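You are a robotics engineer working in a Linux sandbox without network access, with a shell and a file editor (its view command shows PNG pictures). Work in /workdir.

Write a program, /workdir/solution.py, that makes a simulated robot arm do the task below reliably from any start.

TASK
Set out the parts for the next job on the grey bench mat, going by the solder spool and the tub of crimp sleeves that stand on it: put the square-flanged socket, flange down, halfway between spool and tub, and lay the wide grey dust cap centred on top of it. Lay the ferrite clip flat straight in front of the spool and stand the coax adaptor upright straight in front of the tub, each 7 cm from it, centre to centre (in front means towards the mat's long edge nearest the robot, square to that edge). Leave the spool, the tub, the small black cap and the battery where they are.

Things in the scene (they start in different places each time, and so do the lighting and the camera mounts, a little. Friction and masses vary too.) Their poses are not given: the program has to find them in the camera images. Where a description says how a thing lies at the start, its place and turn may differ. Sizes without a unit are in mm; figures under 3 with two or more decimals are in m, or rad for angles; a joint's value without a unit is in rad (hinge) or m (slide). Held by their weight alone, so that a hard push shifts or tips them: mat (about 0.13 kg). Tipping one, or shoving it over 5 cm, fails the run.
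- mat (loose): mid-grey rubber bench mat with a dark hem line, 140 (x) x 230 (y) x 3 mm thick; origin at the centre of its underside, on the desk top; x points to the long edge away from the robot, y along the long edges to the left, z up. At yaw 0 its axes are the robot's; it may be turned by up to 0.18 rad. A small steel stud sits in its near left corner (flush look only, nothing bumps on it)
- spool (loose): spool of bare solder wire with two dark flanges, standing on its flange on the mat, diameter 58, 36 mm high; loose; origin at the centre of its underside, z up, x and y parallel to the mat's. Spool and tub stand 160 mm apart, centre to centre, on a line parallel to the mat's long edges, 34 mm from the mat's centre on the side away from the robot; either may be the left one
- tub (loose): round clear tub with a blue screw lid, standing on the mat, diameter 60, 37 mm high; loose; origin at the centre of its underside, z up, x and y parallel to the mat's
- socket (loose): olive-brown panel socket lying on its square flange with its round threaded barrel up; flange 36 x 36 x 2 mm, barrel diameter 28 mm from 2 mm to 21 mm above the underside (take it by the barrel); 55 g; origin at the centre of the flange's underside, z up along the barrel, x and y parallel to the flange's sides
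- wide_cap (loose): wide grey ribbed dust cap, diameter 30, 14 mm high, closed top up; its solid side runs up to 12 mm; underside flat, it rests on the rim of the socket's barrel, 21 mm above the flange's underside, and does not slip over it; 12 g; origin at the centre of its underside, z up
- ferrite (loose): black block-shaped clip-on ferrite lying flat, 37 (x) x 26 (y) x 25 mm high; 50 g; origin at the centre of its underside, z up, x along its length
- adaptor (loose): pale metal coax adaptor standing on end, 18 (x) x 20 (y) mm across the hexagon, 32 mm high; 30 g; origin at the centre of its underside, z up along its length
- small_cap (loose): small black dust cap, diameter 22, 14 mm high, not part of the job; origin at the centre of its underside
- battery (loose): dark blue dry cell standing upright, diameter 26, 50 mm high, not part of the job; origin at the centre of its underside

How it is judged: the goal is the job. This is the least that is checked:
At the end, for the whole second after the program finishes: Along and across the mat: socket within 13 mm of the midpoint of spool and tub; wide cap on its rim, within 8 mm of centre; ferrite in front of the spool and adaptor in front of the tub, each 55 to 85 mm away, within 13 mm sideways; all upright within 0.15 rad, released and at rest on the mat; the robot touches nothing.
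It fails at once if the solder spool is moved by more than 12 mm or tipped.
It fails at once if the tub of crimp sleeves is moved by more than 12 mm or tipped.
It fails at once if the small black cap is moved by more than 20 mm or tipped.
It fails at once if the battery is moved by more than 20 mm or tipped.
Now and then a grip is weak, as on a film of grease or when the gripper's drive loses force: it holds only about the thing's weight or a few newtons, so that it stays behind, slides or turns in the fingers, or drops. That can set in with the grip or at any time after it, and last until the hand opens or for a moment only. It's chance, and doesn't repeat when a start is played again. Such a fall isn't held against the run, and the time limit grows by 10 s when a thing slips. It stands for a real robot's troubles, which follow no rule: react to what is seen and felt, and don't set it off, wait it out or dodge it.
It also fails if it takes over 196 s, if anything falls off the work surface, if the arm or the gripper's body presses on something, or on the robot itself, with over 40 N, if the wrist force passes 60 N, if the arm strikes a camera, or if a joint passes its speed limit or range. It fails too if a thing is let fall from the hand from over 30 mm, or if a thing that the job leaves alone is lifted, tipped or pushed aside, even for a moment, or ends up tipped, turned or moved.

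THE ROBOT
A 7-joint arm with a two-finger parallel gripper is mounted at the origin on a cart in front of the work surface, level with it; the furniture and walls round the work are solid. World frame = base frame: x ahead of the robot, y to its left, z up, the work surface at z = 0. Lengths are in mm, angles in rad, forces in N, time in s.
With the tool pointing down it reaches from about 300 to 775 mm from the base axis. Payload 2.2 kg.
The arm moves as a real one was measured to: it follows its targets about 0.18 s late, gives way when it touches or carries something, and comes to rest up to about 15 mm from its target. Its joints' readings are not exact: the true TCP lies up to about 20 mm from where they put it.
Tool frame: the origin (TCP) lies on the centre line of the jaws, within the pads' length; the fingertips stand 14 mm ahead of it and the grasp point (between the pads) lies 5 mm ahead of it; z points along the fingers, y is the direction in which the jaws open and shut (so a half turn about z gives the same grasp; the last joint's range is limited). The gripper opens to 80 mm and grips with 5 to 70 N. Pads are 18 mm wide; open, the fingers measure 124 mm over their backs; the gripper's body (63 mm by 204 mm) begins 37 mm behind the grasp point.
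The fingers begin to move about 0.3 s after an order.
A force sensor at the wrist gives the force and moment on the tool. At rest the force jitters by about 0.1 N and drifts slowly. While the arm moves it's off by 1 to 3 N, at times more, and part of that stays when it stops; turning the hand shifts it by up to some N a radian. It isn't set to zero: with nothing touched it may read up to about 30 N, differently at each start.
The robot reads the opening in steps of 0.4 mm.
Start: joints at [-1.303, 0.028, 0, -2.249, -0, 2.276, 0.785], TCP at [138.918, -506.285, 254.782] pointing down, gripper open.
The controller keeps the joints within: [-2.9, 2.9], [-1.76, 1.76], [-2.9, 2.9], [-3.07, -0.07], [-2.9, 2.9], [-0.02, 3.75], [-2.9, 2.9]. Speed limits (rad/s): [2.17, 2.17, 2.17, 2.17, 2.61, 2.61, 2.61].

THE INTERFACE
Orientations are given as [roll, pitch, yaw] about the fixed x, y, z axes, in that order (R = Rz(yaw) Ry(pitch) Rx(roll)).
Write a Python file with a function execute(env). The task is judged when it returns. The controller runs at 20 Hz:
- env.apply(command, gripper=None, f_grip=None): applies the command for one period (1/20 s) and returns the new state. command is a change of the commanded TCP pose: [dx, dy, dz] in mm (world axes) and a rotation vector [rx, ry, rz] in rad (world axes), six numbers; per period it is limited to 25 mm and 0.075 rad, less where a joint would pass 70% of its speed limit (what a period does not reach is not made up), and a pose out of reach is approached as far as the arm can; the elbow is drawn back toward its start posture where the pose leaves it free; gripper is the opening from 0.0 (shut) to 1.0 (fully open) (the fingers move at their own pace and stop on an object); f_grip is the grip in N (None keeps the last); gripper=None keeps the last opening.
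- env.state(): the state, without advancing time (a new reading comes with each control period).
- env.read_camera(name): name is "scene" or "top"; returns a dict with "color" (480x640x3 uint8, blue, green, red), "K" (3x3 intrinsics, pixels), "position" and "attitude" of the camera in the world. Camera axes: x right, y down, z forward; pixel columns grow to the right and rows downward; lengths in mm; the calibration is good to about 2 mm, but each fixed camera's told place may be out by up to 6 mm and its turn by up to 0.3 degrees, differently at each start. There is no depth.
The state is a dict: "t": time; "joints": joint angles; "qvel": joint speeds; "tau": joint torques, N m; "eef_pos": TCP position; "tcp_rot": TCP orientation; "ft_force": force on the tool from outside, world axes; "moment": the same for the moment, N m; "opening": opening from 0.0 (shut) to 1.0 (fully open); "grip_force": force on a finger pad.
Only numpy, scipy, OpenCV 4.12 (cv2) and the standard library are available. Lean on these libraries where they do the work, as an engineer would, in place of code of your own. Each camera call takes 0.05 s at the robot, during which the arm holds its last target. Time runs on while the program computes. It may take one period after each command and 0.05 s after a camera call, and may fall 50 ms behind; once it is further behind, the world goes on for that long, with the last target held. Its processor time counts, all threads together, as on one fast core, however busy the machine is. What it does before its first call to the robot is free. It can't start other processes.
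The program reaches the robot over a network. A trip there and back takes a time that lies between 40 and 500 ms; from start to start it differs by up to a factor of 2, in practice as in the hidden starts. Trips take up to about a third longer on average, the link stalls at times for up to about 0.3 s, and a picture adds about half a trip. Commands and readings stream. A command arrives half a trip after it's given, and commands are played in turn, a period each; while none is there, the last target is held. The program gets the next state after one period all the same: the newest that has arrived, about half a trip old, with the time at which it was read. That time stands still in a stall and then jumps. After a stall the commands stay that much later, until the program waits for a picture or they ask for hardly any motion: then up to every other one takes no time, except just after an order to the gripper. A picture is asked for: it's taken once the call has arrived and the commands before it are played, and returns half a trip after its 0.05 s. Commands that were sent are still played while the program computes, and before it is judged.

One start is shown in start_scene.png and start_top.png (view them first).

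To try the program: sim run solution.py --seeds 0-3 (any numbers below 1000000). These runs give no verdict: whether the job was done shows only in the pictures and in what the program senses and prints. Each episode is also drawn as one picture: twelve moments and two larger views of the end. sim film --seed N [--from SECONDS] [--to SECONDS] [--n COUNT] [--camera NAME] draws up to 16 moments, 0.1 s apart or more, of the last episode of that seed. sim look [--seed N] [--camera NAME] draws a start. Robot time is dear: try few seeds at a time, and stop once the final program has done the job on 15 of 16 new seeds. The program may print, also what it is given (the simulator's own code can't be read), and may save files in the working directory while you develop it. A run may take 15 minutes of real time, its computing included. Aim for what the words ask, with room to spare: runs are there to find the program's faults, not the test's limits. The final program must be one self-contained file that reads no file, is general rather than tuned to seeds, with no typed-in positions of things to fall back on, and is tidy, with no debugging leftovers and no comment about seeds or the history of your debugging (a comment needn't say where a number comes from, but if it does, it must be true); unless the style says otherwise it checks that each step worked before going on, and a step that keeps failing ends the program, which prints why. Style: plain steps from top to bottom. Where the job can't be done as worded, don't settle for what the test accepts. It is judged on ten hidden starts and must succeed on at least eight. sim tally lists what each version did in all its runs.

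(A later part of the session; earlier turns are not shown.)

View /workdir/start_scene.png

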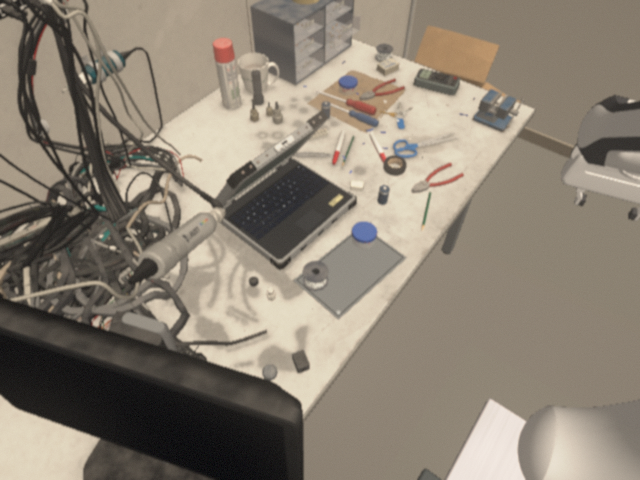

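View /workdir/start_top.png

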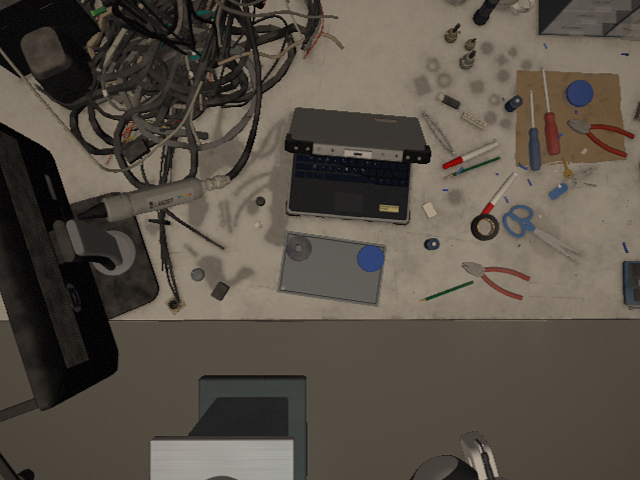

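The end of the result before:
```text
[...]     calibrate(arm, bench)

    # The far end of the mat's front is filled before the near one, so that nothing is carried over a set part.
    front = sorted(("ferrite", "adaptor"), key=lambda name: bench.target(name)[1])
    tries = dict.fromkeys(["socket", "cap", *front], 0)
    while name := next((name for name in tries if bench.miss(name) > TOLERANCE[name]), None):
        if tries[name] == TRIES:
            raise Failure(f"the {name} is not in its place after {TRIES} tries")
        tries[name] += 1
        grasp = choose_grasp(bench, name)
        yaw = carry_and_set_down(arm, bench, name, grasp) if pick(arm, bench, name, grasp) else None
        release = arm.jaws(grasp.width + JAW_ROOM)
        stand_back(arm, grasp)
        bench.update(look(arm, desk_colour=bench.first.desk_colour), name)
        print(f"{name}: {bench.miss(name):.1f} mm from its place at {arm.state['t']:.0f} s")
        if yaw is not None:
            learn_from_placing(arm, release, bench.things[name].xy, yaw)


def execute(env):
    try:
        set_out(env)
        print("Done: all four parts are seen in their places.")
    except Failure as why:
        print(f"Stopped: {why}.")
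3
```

```bash
cd /workdir && cat -n solution.py
```

```bash
cd /workdir && sim tally | tail -40; ls
```

```text
     1	"""Set out socket, dust cap, ferrite and adaptor on the bench mat.
     2	
     3	1. Find the spool, the tub and the parts in the top camera.
     4	2. Fit the errors of the joint readings: show that camera the fingertips in three postures and touch the desk.
     5	3. For each part: pick it, carry it round spool and tub, lower it until it is felt to land,
     6	   stand back and look. A part that is not in its place is taken again from where it is seen.
     7	
     8	Lengths are in mm, angles in rad, forces in N. Places are as the top camera sees them.
     9	"""
    10	from collections import namedtuple
    11	
    12	import cv2
    13	import numpy as np
    14	from scipy.ndimage import gaussian_filter1d
    15	from scipy.optimize import least_squares
    16	from scipy.spatial.transform import Rotation
    17	
    18	cv2.setNumThreads(1)
    19	
    20	# width: across the jaws; radius: of the footprint; hold: height of the grasp point;
    21	# mark: height of what the camera finds it by; score: least match that counts as seen.
    22	Kind = namedtuple("Kind", "width radius height hold mark score")
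    23	KINDS = {
    24	    "socket": Kind(28, 25, 21, 18, 20, 0.35),
    25	    "cap": Kind(30, 15, 14, 12.5, 9, 0.35),
    26	    "ferrite": Kind(26, 23, 25, 18, 13, 0.5),
    27	    "adaptor": Kind(19, 10, 32, 19, 19, 0.37),
    28	    "small cap": Kind(22, 11, 14, None, 8, 0.6),
    29	    "spool": Kind(58, 29, 36, None, 33, 0.5),
    30	    "tub": Kind(60, 30, 37, None, 36, 0.6),
    31	}
    32	FERRITE_LENGTH = 37
    33	MAT_THICKNESS = 3
    34	SPOOL_TO_TUB = 160
    35	IN_FRONT = 70
    36	TOLERANCE = {"socket": 6, "cap": 4.5, "ferrite": 7, "adaptor": 7}
    37	TRIES = 5
    38	
    39	PERIOD = 0.05
    40	STROKE = 80
    41	GRIP = 25
    42	JAW_ROOM = 26       # how much wider than a part the jaws open
    43	TCP_TO_GRASP = 5
    44	PAD = 9             # half the pads' width, and from the grasp point to the fingertips
    45	TRAVEL_Z = 72       # grasp point's height with the hand empty
    46	CREEP = 5           # mm/s
    47	COAST = 3           # a creeping hand goes on this far after it is told to stop
    48	DRAG = 5            # going down, friction holds the hand about this far above its target
    49	# The arm's links as modified Denavit-Hartenberg rows: a, d, alpha in quarter turns.
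    50	LINKS = [(0, 333, 0), (0, 0, -1), (0, 316, 1), (82.5, 0, 1), (-82.5, 384, -1), (0, 0, 1), (88, 0, 1)]
    51	# Fixed furniture that the arm keeps away from, each as a point of its face and the direction away from it.
    52	MONITOR = np.array([[350, 176], [0.32, -0.95]])
    53	IRON = np.array([[692, -52], [-0.95, -0.32]])
    54	
    55	Thing = namedtuple("Thing", "xy base yaw")
    56	Grasp = namedtuple("Grasp", "yaw lean width")
    57	
    58	
    59	class Failure(Exception):
    60	    """The job cannot go on."""
    61	
    62	
    63	def unit(angle):
    64	    return np.array([np.cos(angle), np.sin(angle)])
    65	
    66	
    67	def ramp(value, zero, one):
    68	    return np.clip((value - zero) / (one - zero), 0, 1)
    69	
    70	
    71	def dist(a, b):
    72	    return np.linalg.norm(a - b, axis=-1)
    73	
    74	
    75	def room_to(face, xy):
    76	    return (xy - face[0]) @ face[1]
    77	
    78	
    79	def dist_to_segment(point, a, b):
    80	    along = np.clip((point - a) @ (b - a) / max((b - a) @ (b - a), 1e-9), 0, 1)
    81	    return dist(point, a + along * (b - a))
    82	
    83	
    84	# ---------------------------------------------------------------- seeing
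    85	
    86	# The strip of desk that is searched, in cells of 1 mm; rows run along x, columns along y.
    87	X, Y = np.mgrid[390:760, -520:170]
    88	GRID = np.dstack([X, Y]).astype(np.float32)
    89	# The part of it that is clear of the desk's edge, the monitor, the hanging soldering iron and the laptop.
    90	OPEN_DESK = (X > 422) & (Y < 130) & (X + 0.45 * np.maximum(Y + 30, 0) < 702) & ((X < 635) | (Y > -135))
    91	KX, KY = np.mgrid[-36:37, -36:37]
    92	
    93	
    94	def disc(radius):
    95	    return ramp(np.hypot(KX, KY), radius + 0.5, radius - 0.5)
    96	
    97	
    98	def ring(inner, outer):
    99	    return disc(outer) - disc(inner)
   100	
   101	
   102	def block(length, width, yaw):
   103	    along, across = KX * np.cos(yaw) + KY * np.sin(yaw), KY * np.cos(yaw) - KX * np.sin(yaw)
   104	    return np.clip((length + 1) / 2 - abs(along), 0, 1) * np.clip((width + 1) / 2 - abs(across), 0, 1)
   105	
   106	
   107	def correlate(image, kernel):
   108	    """Slide a centred kernel, less its empty border, over the image."""
   109	    edge = min(np.argwhere(kernel).min(), np.argwhere(kernel[::-1, ::-1]).min())
   110	    inner = slice(edge, len(kernel) - edge)
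   111	    return cv2.filter2D(image.astype(np.float32), -1, kernel[inner, inner])
   112	
   113	
   114	def share(image, shape):
   115	    """Mean of the image under the shape, for every place of the shape."""
   116	    return correlate(image, shape / shape.sum())
   117	
   118	
   119	def best_place(score):
   120	    """Where the score is highest, to a fraction of a cell, and that score."""
   121	    cell = np.unravel_index(score.argmax(), score.shape)
   122	    weight = np.maximum(score - 0.85 * score[cell], 0) * (dist(GRID, GRID[cell]) < 4) + 1e-12 * (score == score[cell])
   123	    return np.tensordot(weight, GRID, 2) / weight.sum(), score[cell]
   124	
   125	
   126	class View:
   127	    """A picture from the top camera, redrawn on GRID at one height, relative to the desk's colour."""
   128	
   129	    def __init__(self, shots, height=20, desk_colour=None):
   130	        self.eye, self.height = np.array(shots[0]["position"]), height
   131	        to_camera = Rotation.from_euler("xyz", shots[0]["attitude"]).as_matrix().T
   132	        cell_to_ray = np.c_[[0, 1, 0], [1, 0, 0], np.r_[GRID[0, 0], height] - self.eye]
   133	        picture = np.mean([shot["color"] for shot in shots], axis=0, dtype=np.float32)
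   134	        picture = cv2.warpPerspective(picture, shots[0]["K"] @ to_camera @ cell_to_ray, X.shape[::-1],
   135	                                      flags=cv2.INTER_CUBIC | cv2.WARP_INVERSE_MAP)
   136	        self.desk_colour = np.median(picture[OPEN_DESK & (Y > -150)], axis=0) if desk_colour is None else desk_colour
   137	        self.colour = cv2.max(picture, 1) / self.desk_colour
   138	        self.grey = self.colour.mean(axis=2)
   139	        blue, green, red = cv2.split(cv2.GaussianBlur(self.colour, (0, 0), 1))
   140	        self.blue = np.log(2 * blue / (green + red))
   141	        self.dark = ramp(self.grey, 0.62, 0.5)
   142	        self.slope = np.gradient(cv2.GaussianBlur(self.grey, (0, 0), 0.8))
   143	        brush = cv2.getStructuringElement(cv2.MORPH_ELLIPSE, (7, 7))
   144	        self.lines = ramp(cv2.morphologyEx(self.grey, cv2.MORPH_BLACKHAT, brush), 0.02, 0.1)
   145	
   146	    def at_height(self, xy, z):
   147	        """The place at height z that is drawn at xy."""
   148	        return self.eye[:2] + (xy - self.eye[:2]) * (self.eye[2] - z) / (self.eye[2] - self.height)
   149	
   150	    def outline(self, shape, contrast):
   151	        """How much of the shape's outline has an edge under it, darker inside (-1 to 1)."""
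   152	        size = np.maximum(np.hypot(*self.slope), contrast)
   153	        normal = np.gradient(-shape)
   154	        return sum(correlate(s / size, n) for s, n in zip(self.slope, normal)) / np.hypot(*normal).sum()
   155	
   156	    def dark_block(self, length, width, yaw):
   157	        return self.outline(block(length, width, yaw), 0.05) * share(self.dark, block(length - 3, width - 3, yaw)) ** 2
   158	
   159	    def match(self, name, yaw=0):
   160	        """How well each cell passes for the centre of the named thing standing upright."""
   161	        if name == "tub":
   162	            lid = ramp(self.blue, 0.3, 0.6)
   163	            return share(lid, disc(30.5)) - share(lid, ring(31, 35))
   164	        if name == "spool":
   165	            return self.outline(disc(29.5), 0.02)
   166	        if name == "ferrite":
   167	            return self.dark_block(37.5, 28, yaw)
   168	        if name == "small cap":
   169	            return self.outline(disc(11), 0.05) * share(self.dark, disc(10)) * (1 - share(self.dark, ring(14, 18)))
   170	        if name == "socket":
   171	            core = self.outline(disc(10), 0.04) * ramp(share(self.grey, disc(8)), 0.7, 0.55)
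   172	            flange = ramp(self.grey, 1.0, 0.88) * ramp(self.grey, 0.3, 0.45)
   173	            olive_or_threaded = np.maximum(ramp(self.blue, -0.04, -0.15), self.lines)
   174	            return core * ramp(share(flange * olive_or_threaded, ring(13, 18)), 0.05, 0.45)
   175	        cable = cv2.dilate(ramp(self.grey, 0.5, 0.42), np.ones((4, 4)))
   176	
   177	        def lines_beside_cables(shape):
   178	            return share(self.lines * (1 - cable), shape) / np.maximum(share(1 - cable, shape), 0.4)
   179	
   180	        if name == "cap":
   181	            top = ramp(self.grey, 0.4, 0.55) * ramp(self.grey, 1.0, 0.9)
   182	            rim_or_tint = share(self.lines, ring(12, 15)) + share(top * ramp(self.blue, 0.03, 0.12), disc(13))
   183	            return self.outline(disc(15), 0.04) * ramp(share(top, disc(13)), 0, 0.5) * ramp(rim_or_tint, 0, 0.6)
   184	        rim = lines_beside_cables(ring(6, 11)) - lines_beside_cables(ring(14, 19))
   185	        pale_top = np.maximum(-self.outline(disc(7), 0.04), 0)
   186	        return (rim + 0.5 * pale_top) * ramp(share(self.grey, disc(6)), 0.75, 0.95)
   187	
   188	    def find(self, name, where):
   189	        """Drawn place and yaw of the named thing within the mask `where`, or None."""
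   190	        def best_of(yaws):
   191	            scores = [self.match(name, yaw) * where for yaw in yaws]
   192	            index = np.argmax([score.max() for score in scores])
   193	            return scores[index], yaws[index]
   194	
   195	        score, yaw = best_of(np.arange(0, np.pi, np.pi / 12) if name == "ferrite" else [0])
   196	        if name == "ferrite":
   197	            score, yaw = best_of(yaw + np.linspace(-0.1, 0.1, 5))
   198	        xy, value = best_place(score)
   199	        return (xy, yaw) if value > KINDS[name].score else None
   200	
   201	    def changed_since(self, other, margin=0):
   202	        """Mask of the cells that differ from the other view, and of those within `margin` of them."""
   203	        change = cv2.GaussianBlur(abs(self.colour - other.colour).max(axis=2), (0, 0), 1.5)
   204	        return cv2.distanceTransform((change < 0.07).astype(np.uint8), cv2.DIST_L2, 3) <= margin
   205	
   206	
   207	class Bench:
   208	    """Where the mat and the things are."""
   209	
   210	    def __init__(self, view):
   211	        self.first = self.last = view
   212	        self.things = {}
   213	        self.find_mat(view)
   214	        unclaimed = ~self.on_mat(GRID, margin=8) & ((GRID - self.middle) @ self.left > 90)
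   215	        for name in ("ferrite", "socket", "cap", "adaptor"):
   216	            unclaimed &= dist(GRID, self.sight(view, name, unclaimed & OPEN_DESK, 0)) > 30
   217	        small_cap = view.find("small cap", unclaimed)
   218	        if small_cap:
   219	            self.things["small cap"] = Thing(view.at_height(small_cap[0], KINDS["small cap"].mark), 0, 0)
   220	        self.start = dict(self.things)
   221	
   222	    def find_mat(self, view):
   223	        """The mat's place and axes follow from the spool and the tub."""
   224	        tub = self.sight(view, "tub", OPEN_DESK, MAT_THICKNESS)
   225	        beside_tub = (abs(dist(GRID, tub) - SPOOL_TO_TUB) < 8) & (abs(X - tub[0]) < 40)
   226	        self.sight(view, "spool", beside_tub, MAT_THICKNESS)
   227	        spool, tub = self.things["spool"].xy, self.things["tub"].xy
   228	        self.middle = (spool + tub) / 2
   229	        self.left = (spool - tub) / dist(spool, tub) * np.sign(spool[1] - tub[1])
   230	        self.back = np.array([self.left[1], -self.left[0]])
   231	        self.yaw = np.arctan2(self.back[1], self.back[0])
   232	
   233	    def sight(self, view, name, where, base=None):
   234	        """Note the thing's place from the view; return where it is drawn there."""
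   235	        found = view.find(name, where)
   236	        if not found:
   237	            raise Failure(f"the {name} is not to be seen standing upright")
   238	        drawn, yaw = found
   239	        if base is None:
   240	            base = self.support(name, view.at_height(drawn, KINDS[name].mark))
   241	        self.things[name] = Thing(view.at_height(drawn, base + KINDS[name].mark), base, yaw)
   242	        return drawn
   243	
   244	    def support(self, name, xy):
   245	        """Height of what the named part would stand on at xy."""
   246	        socket = self.things["socket"]
   247	        if name == "cap" and dist(xy, socket.xy) < 15:
   248	            return socket.base + KINDS["socket"].height
   249	        return MAT_THICKNESS if self.on_mat(xy) else 0
   250	
   251	    def on_mat(self, xy, margin=0):
   252	        from_centre = xy - (self.middle - 34 * self.back)
   253	        return (abs(from_centre @ self.back) < 70 + margin) & (abs(from_centre @ self.left) < 115 + margin)
   254	
   255	    def others(self, name):
   256	        return [(thing, KINDS[other]) for other, thing in self.things.items() if other != name]
   257	
   258	    def target(self, name):
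   259	        if name == "socket":
   260	            return self.middle
   261	        if name == "cap":
   262	            return self.things["socket"].xy
   263	        return self.things["spool" if name == "ferrite" else "tub"].xy - IN_FRONT * self.back
   264	
   265	    def miss(self, name):
   266	        return dist(self.things[name].xy, self.target(name))
   267	
   268	    def update(self, view, handled):
   269	        """Find again the part just handled, and any other around which the picture has changed."""
   270	        fresh, moved = view.changed_since(self.last), view.changed_since(self.first, margin=9)
   271	        self.last, old_middle = view, self.middle
   272	        self.find_mat(view)
   273	        mat_shift = self.middle - old_middle
   274	        for name in TOLERANCE:
   275	            if self.things[name].base > 0:
   276	                self.things[name] = self.things[name]._replace(xy=self.things[name].xy + mat_shift)
   277	        for name in sorted(TOLERANCE, key=lambda name: name != handled):
   278	            was = self.things[name].xy
   279	            covered = name == "socket" and self.things["cap"].base > MAT_THICKNESS
   280	            if covered or not (name == handled or fresh[dist(GRID, was) < KINDS[name].width / 2].mean() > 0.15):
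   281	                continue
   282	            where = OPEN_DESK & (moved | (dist(GRID, self.start[name].xy) < 10))
   283	            for other, thing in self.things.items():
< truncated lines 284-364 >
...   before, self.state = self.state["t"], self.env.apply(change, **gripper)
   365	        return self.state["t"] > before
   366	
   367	    def move(self, points, turn=None, speed=250, spin=0.8, abort=lambda: False):
   368	        """Sweep through the points with rounded corners, unless `abort` cuts it short."""
   369	        self.turn = self.turn if turn is None else turn
   370	        misreading = self.position() - self.frame(self.state["joints"], np.zeros(9))[:3, 3]
   371	        corners = np.vstack([self.ordered, np.array(points) - misreading - self.turn.apply([0, 0, TCP_TO_GRASP])])
   372	        twist = (self.turn * self.ordered_turn.inv()).as_rotvec()
   373	        run = np.r_[0, np.cumsum(dist(corners[1:], corners[:-1]) + 1e-6)]
   374	        periods = int(max(run[-1] / speed, np.linalg.norm(twist) / spin) / PERIOD) + 2
   375	        progress = np.pad(np.linspace(0, 1, periods), 4, "edge")
   376	        path = np.c_[np.transpose([np.interp(progress * run[-1], run, c) for c in corners.T]), np.outer(progress, twist)]
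   377	        for change in np.diff(gaussian_filter1d(path, 2, axis=0, mode="nearest", truncate=2), axis=0):
   378	            self.step(change)
   379	            if abort():
   380	                break
   381	
   382	    def behind(self):
   383	        return dist(self.ordered[:2], self.state["eef_pos"][:2])
   384	
   385	    def check_free(self):
   386	        """The arm is soft: at rest or creeping, being far beside its target means that it leans on something."""
   387	        if self.behind() > 35:
   388	            raise Failure("the arm is held back by something")
   389	
   390	    def rest(self):
   391	        """Wait until the arm has caught up and stands still; return the upward force it reads then."""
   392	        recent = []
   393	        for period in range(50):
   394	            if self.step():
   395	                recent = recent[-2:] + [self.state]
   396	            still = len(recent) == 3 and dist(recent[0]["eef_pos"], recent[2]["eef_pos"]) < 0.6
   397	            if period >= 10 and still and self.behind() < 18:
   398	                break
   399	        self.check_free()
   400	        return np.mean([state["ft_force"][2] for state in recent])
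   401	
   402	    def descend(self, xy, start, end, speed, force, feel=0):
   403	        """From short_of(xy), drop to height `start`, steer down to `end` and feel `feel` further.
   404	
   405	        Returns True if a touch stopped it.
   406	        """
   407	        self.move([np.r_[short_of(xy, -2), start]], speed=80)
   408	        free, pressed, lead, change = self.rest(), 0, 0, np.zeros(6)
   409	        for _ in range(round(10 / PERIOD)):
   410	            fresh, change = self.step(change), np.zeros(6)
   411	            if not fresh:
   412	                continue
   413	            self.check_free()
   414	            now = self.frame(self.state["joints"], self.errors)
   415	            error = np.r_[np.r_[xy, end] - now[:3, 3], (self.turn * Rotation.from_matrix(now[:3, :3].T)).as_rotvec()]
   416	            aside, above = np.hypot(*error[:2]), -error[2]
   417	            lead = self.state["eef_pos"][2] - self.ordered[2]
   418	            pressed = pressed + 1 if self.state["ft_force"][2] - free > force else 0
   419	            down = above + feel < COAST
   420	            if pressed == 2 or (down and aside < 3.5):
   421	                break
   422	            # Creep while off to the side, and once the target leads the hand by enough to bring it there.
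   423	            rate = 0 if down else CREEP + speed * ramp(aside, 6, 3) * (above - lead + DRAG > COAST)
   424	            change = 1.2 * PERIOD * error
   425	            change[2] = -rate * PERIOD
   426	        if pressed == 2 or feel:
   427	            self.step(np.array([0, 0, np.clip(lead + 2, 0, 20), 0, 0, 0]))     # stop pressing
   428	        return pressed == 2
   429	
   430	    def rise(self, z, abort=lambda: False):
   431	        """Go straight up, first taking off the outward pull that would make the hand swerve."""
   432	        xy = self.position()[:2]
   433	        outward = xy / np.hypot(*xy)
   434	        self.step(np.r_[outward * np.clip((self.state["eef_pos"] - self.ordered)[:2] @ outward, -10, 0), 0, 0, 0, 0])
   435	        self.move([np.r_[short_of(xy, 3), z]], speed=90, abort=abort)
   436	
   437	    def jaws(self, width, wait=True):
   438	        """Order an opening and wait for the fingers to stop; return the joint readings from when they set off."""
   439	        before, joints = self.opening(), self.state["joints"]
   440	        self.step(gripper=width / STROKE, f_grip=GRIP)
   441	        history = []
   442	        for _ in range(50 if wait and abs(width - before) > 2 else 0):
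   443	            if self.step():
   444	                history.append(self.opening())
   445	            if abs(self.opening() - before) < 2:
   446	                joints = self.state["joints"]
   447	            elif len(history) > 3 and np.ptp(history[-4:]) < 0.5:
   448	                break
   449	        return joints
   450	
   451	
   452	# ---------------------------------------------------------------- steps of the job
   453	
   454	def look(arm, count=1, **how):
   455	    view = View([arm.env.read_camera("top") for _ in range(count)], **how)
   456	    arm.step()
   457	    return view
   458	
   459	
   460	def sight_fingertips(arm, bench, xy, lean):
   461	    """Lean the shut hand sideways over xy, so that the camera sees its black pads, and learn from where they are."""
   462	    for swing, more in ((1.55, 1), (1.35, 1.1), (1.8, 1.1)):
   463	        yaw = np.arctan2(xy[1], xy[0]) + swing
   464	        arm.move([np.r_[xy, 90]], attitude(yaw, lean * more))
   465	        arm.rest()
   466	        view = look(arm, height=90, desk_colour=bench.first.desk_colour)
   467	        drawn, score = best_place(view.dark_block(22, 15, yaw) * (dist(GRID, arm.position()[:2]) < 35))
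   468	        if score > 0.7:
   469	            ray = np.r_[drawn, view.height] - view.eye
   470	            arm.learn(arm.state["joints"], view.eye, np.c_[np.eye(2), -ray[:2] / ray[2]])
   471	            return
   472	    raise Failure("the camera does not find the fingertips")
   473	
   474	
   475	def calibrate(arm, bench):
   476	    over_mat, spot = bench.middle - 50 * bench.back, bench.bare_spot()
   477	    arm.jaws(0, wait=False)
   478	    sight_fingertips(arm, bench, over_mat, -0.8)
   479	    sight_fingertips(arm, bench, over_mat, 0.85)
   480	    sight_fingertips(arm, bench, spot, 1.1)
   481	    arm.move([np.r_[short_of(spot), TRAVEL_Z]], attitude(np.pi / 2))
   482	    if not arm.descend(spot, PAD + 20, PAD - 30, speed=9, force=3):
   483	        raise Failure("the fingertips do not find the desk")
   484	    arm.learn(arm.state["joints"], np.array([0, 0, PAD]), [[0, 0, 1]])
   485	    arm.rise(TRAVEL_Z)
   486	
   487	
   488	def hold_height(name, grasp):
   489	    return KINDS[name].hold + 0.7 * PAD * np.sin(grasp.lean)
   490	
   491	
   492	def choose_grasp(bench, name):
   493	    """The turn and lean of the hand that keep best clear of the other things and of the furniture."""
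   494	    part = bench.things[name]
   495	    if name == "ferrite":
   496	        ways = [(part.yaw, KINDS[name].width), (part.yaw + np.pi / 2, FERRITE_LENGTH)]
   497	        ways = [((yaw + 0.5) % np.pi - 0.5, width) for yaw, width in ways]
   498	    else:
   499	        ways = [(yaw, KINDS[name].width) for yaw in np.arange(-0.5, 2.6, 0.15)]
   500	    neighbours = [(other, kind) for other, kind in bench.others(name) if 15 < dist(other.xy, part.xy) < 170]
   501	
   502	    def cost(grasp):
   503	        jaw_axis, back = unit(grasp.yaw + np.pi / 2), -np.sin(grasp.lean) * unit(grasp.yaw)
   504	        wrist = part.xy + 210 * back
   505	        # The forearm bulges out to the left of the wrist, and further when the hand leans.
   506	        forearm_room = room_to(MONITOR, wrist) - (158 if grasp.lean else 140)
   507	        body_room = room_to(MONITOR, part.xy) - 102 * abs(jaw_axis @ MONITOR[1])
   508	        total = 3 * max(0, 42 - forearm_room) + max(0, 55 - body_room) + 0.5 * max(0, 85 - room_to(IRON, wrist))
   509	        total += 30 * grasp.lean + 2 * abs(grasp.yaw - 0.8) + 0.3 * grasp.width
   510	
   511	        fingers, body = jaw_axis * ((grasp.width + JAW_ROOM) / 2 + 10), jaw_axis * 80
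   512	        body_xy = part.xy + 37 * back
   513	        body_z = part.base + hold_height(name, grasp) + 37 * np.cos(grasp.lean) - 32 * np.sin(grasp.lean)
   514	        for other, kind in neighbours:
   515	            total += 3 * max(0, kind.radius + 24 - dist_to_segment(other.xy, part.xy - fingers, part.xy + fingers))
   516	            under_body = kind.radius + 38 - dist_to_segment(other.xy, body_xy - body, body_xy + body)
   517	            total += 2 * max(0, under_body) * ramp(body_z - other.base - kind.height, 14, 0)
   518	        return total
   519	
   520	    return min((Grasp(yaw, lean, width) for yaw, width in ways for lean in np.arange(0, 0.61, 0.05)), key=cost)
   521	
   522	
   523	def pick(arm, bench, name, grasp):
   524	    """Close the jaws on the part; return whether they hold something of its width."""
   525	    part = bench.things[name]
   526	    z = part.base + hold_height(name, grasp)
   527	    arm.jaws(grasp.width + JAW_ROOM, wait=False)
   528	    arm.move([np.r_[short_of(part.xy), TRAVEL_Z]], attitude(grasp.yaw, grasp.lean))
   529	    arm.descend(part.xy, part.base + KINDS[name].height + 18, z, speed=20, force=5)
   530	    if arm.position()[2] > z + 6:
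   531	        print(f"{name}: the fingers do not get down beside it")
   532	        return False
   533	    arm.jaws(0)
   534	    if abs(arm.opening() - grasp.width) > 4:
   535	        print(f"{name}: the jaws stopped at {arm.opening():.0f} mm, not {grasp.width}")
   536	        return False
   537	    return True
   538	
   539	
   540	def plan_route(bench, name, start, end):
   541	    """A way along the front of the mat, and the height of the tallest thing the part must pass over on it."""
   542	    lane = bench.middle - (IN_FRONT + 8) * bench.back
   543	    route = [start]
   544	    if (start - lane) @ bench.left > 150:
   545	        route.append(lane + 150 * bench.left)
   546	    elif dist(start, end) > 30 and (start - lane) @ bench.back > 30:
   547	        route.append(lane + ((start - lane) @ bench.left) * bench.left)
   548	    if dist(start, end) > 30:
   549	        route.append(lane + ((end - lane) @ bench.left) * bench.left)
   550	    route += [short_of(end), end]
   551	    tallest = bench.support(name, end)
   552	    for other, kind in bench.others(name):
   553	        if min(dist_to_segment(other.xy, a, b) for a, b in zip(route, route[1:])) < kind.radius + 40:
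   554	            tallest = max(tallest, other.base + kind.height)
   555	    return route[1:-1], tallest
   556	
   557	
   558	def carry_and_set_down(arm, bench, name, grasp):
   559	    """Bring the held part to its place and lower it there; return the hand's yaw, or None if it did not get there."""
   560	    def empty():
   561	        return arm.opening() < 8
   562	
   563	    def weak():
   564	        return arm.state["grip_force"] < 0.7 * GRIP
   565	
   566	    def set_down(xy, z):
   567	        # Feel only a little beyond z: if the part slides in the fingers, their tips must not reach the mat.
   568	        arm.descend(xy, min(z + 18, arm.position()[2]), z, speed=14, force=2, feel=5)
   569	
   570	    start, start_z = arm.position()[:2], arm.position()[2]
   571	    off_middle = (bench.things[name].xy - start) @ unit(grasp.yaw)
   572	    # Between spool and tub the jaws open to front and back; in front of them, to the sides.
   573	    yaw = bench.yaw + (np.pi / 2 if name in ("socket", "cap") else 0)
   574	    # As it lands the hand slides outward a little.
   575	    end = short_of(bench.target(name), 2) - off_middle * unit(yaw)
   576	    route, tallest = plan_route(bench, name, start, end)
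   577	    hold = start_z - bench.things[name].base
   578	    carry_z = tallest + 22 + hold
   579	
   580	    arm.rise(carry_z + 3, abort=weak)
   581	    arm.rest()
   582	    if weak():
   583	        print(f"{name}: the grip gave way on lifting")
   584	        if not empty():
   585	            set_down(start, start_z)
   586	        return None
   587	    arm.move([np.r_[xy, carry_z] for xy in route], attitude(yaw, grasp.lean), speed=180, spin=0.8 - 0.6 * grasp.lean, abort=empty)
   588	    if not empty():
   589	        set_down(end, bench.support(name, end) + hold)
   590	    if empty():
   591	        print(f"{name}: dropped on the way")
   592	        return None
   593	    return yaw
   594	
   595	
   596	def stand_back(arm, grasp):
   597	    """Rise and draw the hand back over the desk's edge, out of the camera's way."""
   598	    _, y, z = arm.position()
   599	    arm.rise(max(z, TRAVEL_Z) + 5)
   600	    arm.move([np.r_[370, min(y, -120), TRAVEL_Z]], attitude(0.1), spin=0.8 - 0.6 * grasp.lean)
   601	    arm.rest()
   602	
   603	
   604	def learn_from_placing(arm, joints, xy, yaw):
   605	    """The jaws centre what they hold, so a part that stayed where it was let go shows where their middle was."""
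   606	    jaw_axis, part = np.r_[unit(yaw + np.pi / 2), 0], np.r_[xy, 0]
   607	    if dist(arm.frame(joints, arm.errors)[:2, 3], xy) < 6:
   608	        arm.learn(joints, part, [jaw_axis])
   609	
   610	
   611	def set_out(env):
   612	    arm = Arm(env)
   613	    bench = Bench(look(arm, count=2))
   614	    calibrate(arm, bench)
   615	
   616	    # The far end of the mat's front is filled before the near one, so that nothing is carried over a set part.
   617	    front = sorted(("ferrite", "adaptor"), key=lambda name: bench.target(name)[1])
   618	    tries = dict.fromkeys(["socket", "cap", *front], 0)
   619	    while name := next((name for name in tries if bench.miss(name) > TOLERANCE[name]), None):
   620	        if tries[name] == TRIES:
   621	            raise Failure(f"the {name} is not in its place after {TRIES} tries")
   622	        tries[name] += 1
   623	        grasp = choose_grasp(bench, name)
   624	        yaw = carry_and_set_down(arm, bench, name, grasp) if pick(arm, bench, name, grasp) else None
   625	        release = arm.jaws(grasp.width + JAW_ROOM)
   626	        stand_back(arm, grasp)
   627	        bench.update(look(arm, desk_colour=bench.first.desk_colour), name)
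   628	        print(f"{name}: {bench.miss(name):.1f} mm from its place at {arm.state['t']:.0f} s")
   629	        if yaw is not None:
   630	            learn_from_placing(arm, release, bench.things[name].xy, yaw)
   631	
   632	
   633	def execute(env):
   634	    try:
   635	        set_out(env)
   636	        print("Done: all four parts are seen in their places.")
   637	    except Failure as why:
   638	        print(f"Stopped: {why}.")
```

```text
version 1, cap.py: 10 runs, on seeds 0-9; peak wrist force 0 N, highest fall 0 mm, largest shift of a thing to be left alone 0 mm
version 2, ex1.py: 1 runs, on seeds 3; peak wrist force 1 N, highest fall 0 mm, largest shift of a thing to be left alone 0 mm
version 3, ex2.py: 2 runs, on seeds 4-5; peak wrist force 11 N, highest fall 0 mm, largest shift of a thing to be left alone 0 mm
version 4, dev.py: 2 runs, on seeds 3-4; peak wrist force 20 N, highest fall 0 mm, largest shift of a thing to be left alone 0 mm
version 5, dev.py: 4 runs, on seeds 5-8; peak wrist force 8 N, highest fall 0 mm, largest shift of a thing to be left alone 1 mm
version 6, ex3.py: 1 runs, on seeds 6; peak wrist force 2 N, highest fall 0 mm, largest shift of a thing to be left alone 0 mm
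version 7, dev.py: 3 runs, on seeds 5-7; peak wrist force 9 N, highest fall 10 mm, largest shift of a thing to be left alone 3 mm
version 8, dev.py: 3 runs, on seeds 6-8; peak wrist force 9 N, highest fall 0 mm, largest shift of a thing to be left alone 0 mm
version 9, dev.py: 4 runs, on seeds 9,102,149,157; peak wrist force 8 N, highest fall 0 mm, largest shift of a thing to be left alone 9 mm
version 10, dev.py: 4 runs, on seeds 200-203; peak wrist force 8 N, highest fall 0 mm, largest shift of a thing to be left alone 0 mm
version 11, dev.py: 3 runs, on seeds 204-206; peak wrist force 8 N, highest fall 37 mm, largest shift of a thing to be left alone 0 mm
The program as it stands hasn't run.
a.png
all.pkl
b.png
cap.py
caps
chk.py
d_adaptor.png
d_cap.png
d_ferrite.png
d_glint.png
d_small.png
d_socket.png
d_spool.png
d_tub.png
dev.py
ex1.py
ex1_1799218029573208968.pkl
ex2.py
ex2_1799218262635431797.pkl
ex2_1799218263734700453.pkl
ex3.pkl
ex3.py
fit.py
geo.py
geo2.py
inj.py
looks
m0.png
m1.png
m2.png
m3.png
mk.py
o0.png
o1.png
o2.png
o3.png
old
out_102.txt
out_149.txt
out_157.txt
out_9.txt
p1.py
p2.py
p3.py
p4.py
p5.py
per.py
pics
runs
s0.png
s1.png
scene_big.png
scene_e.png
solution.py
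start_scene.png
start_top.png
tail.py
top_big.png
top_e.png
tr.py
v.py
v2.py
v3.py
v4.py
v5.py
v6.py
v7.py
v8.py
```

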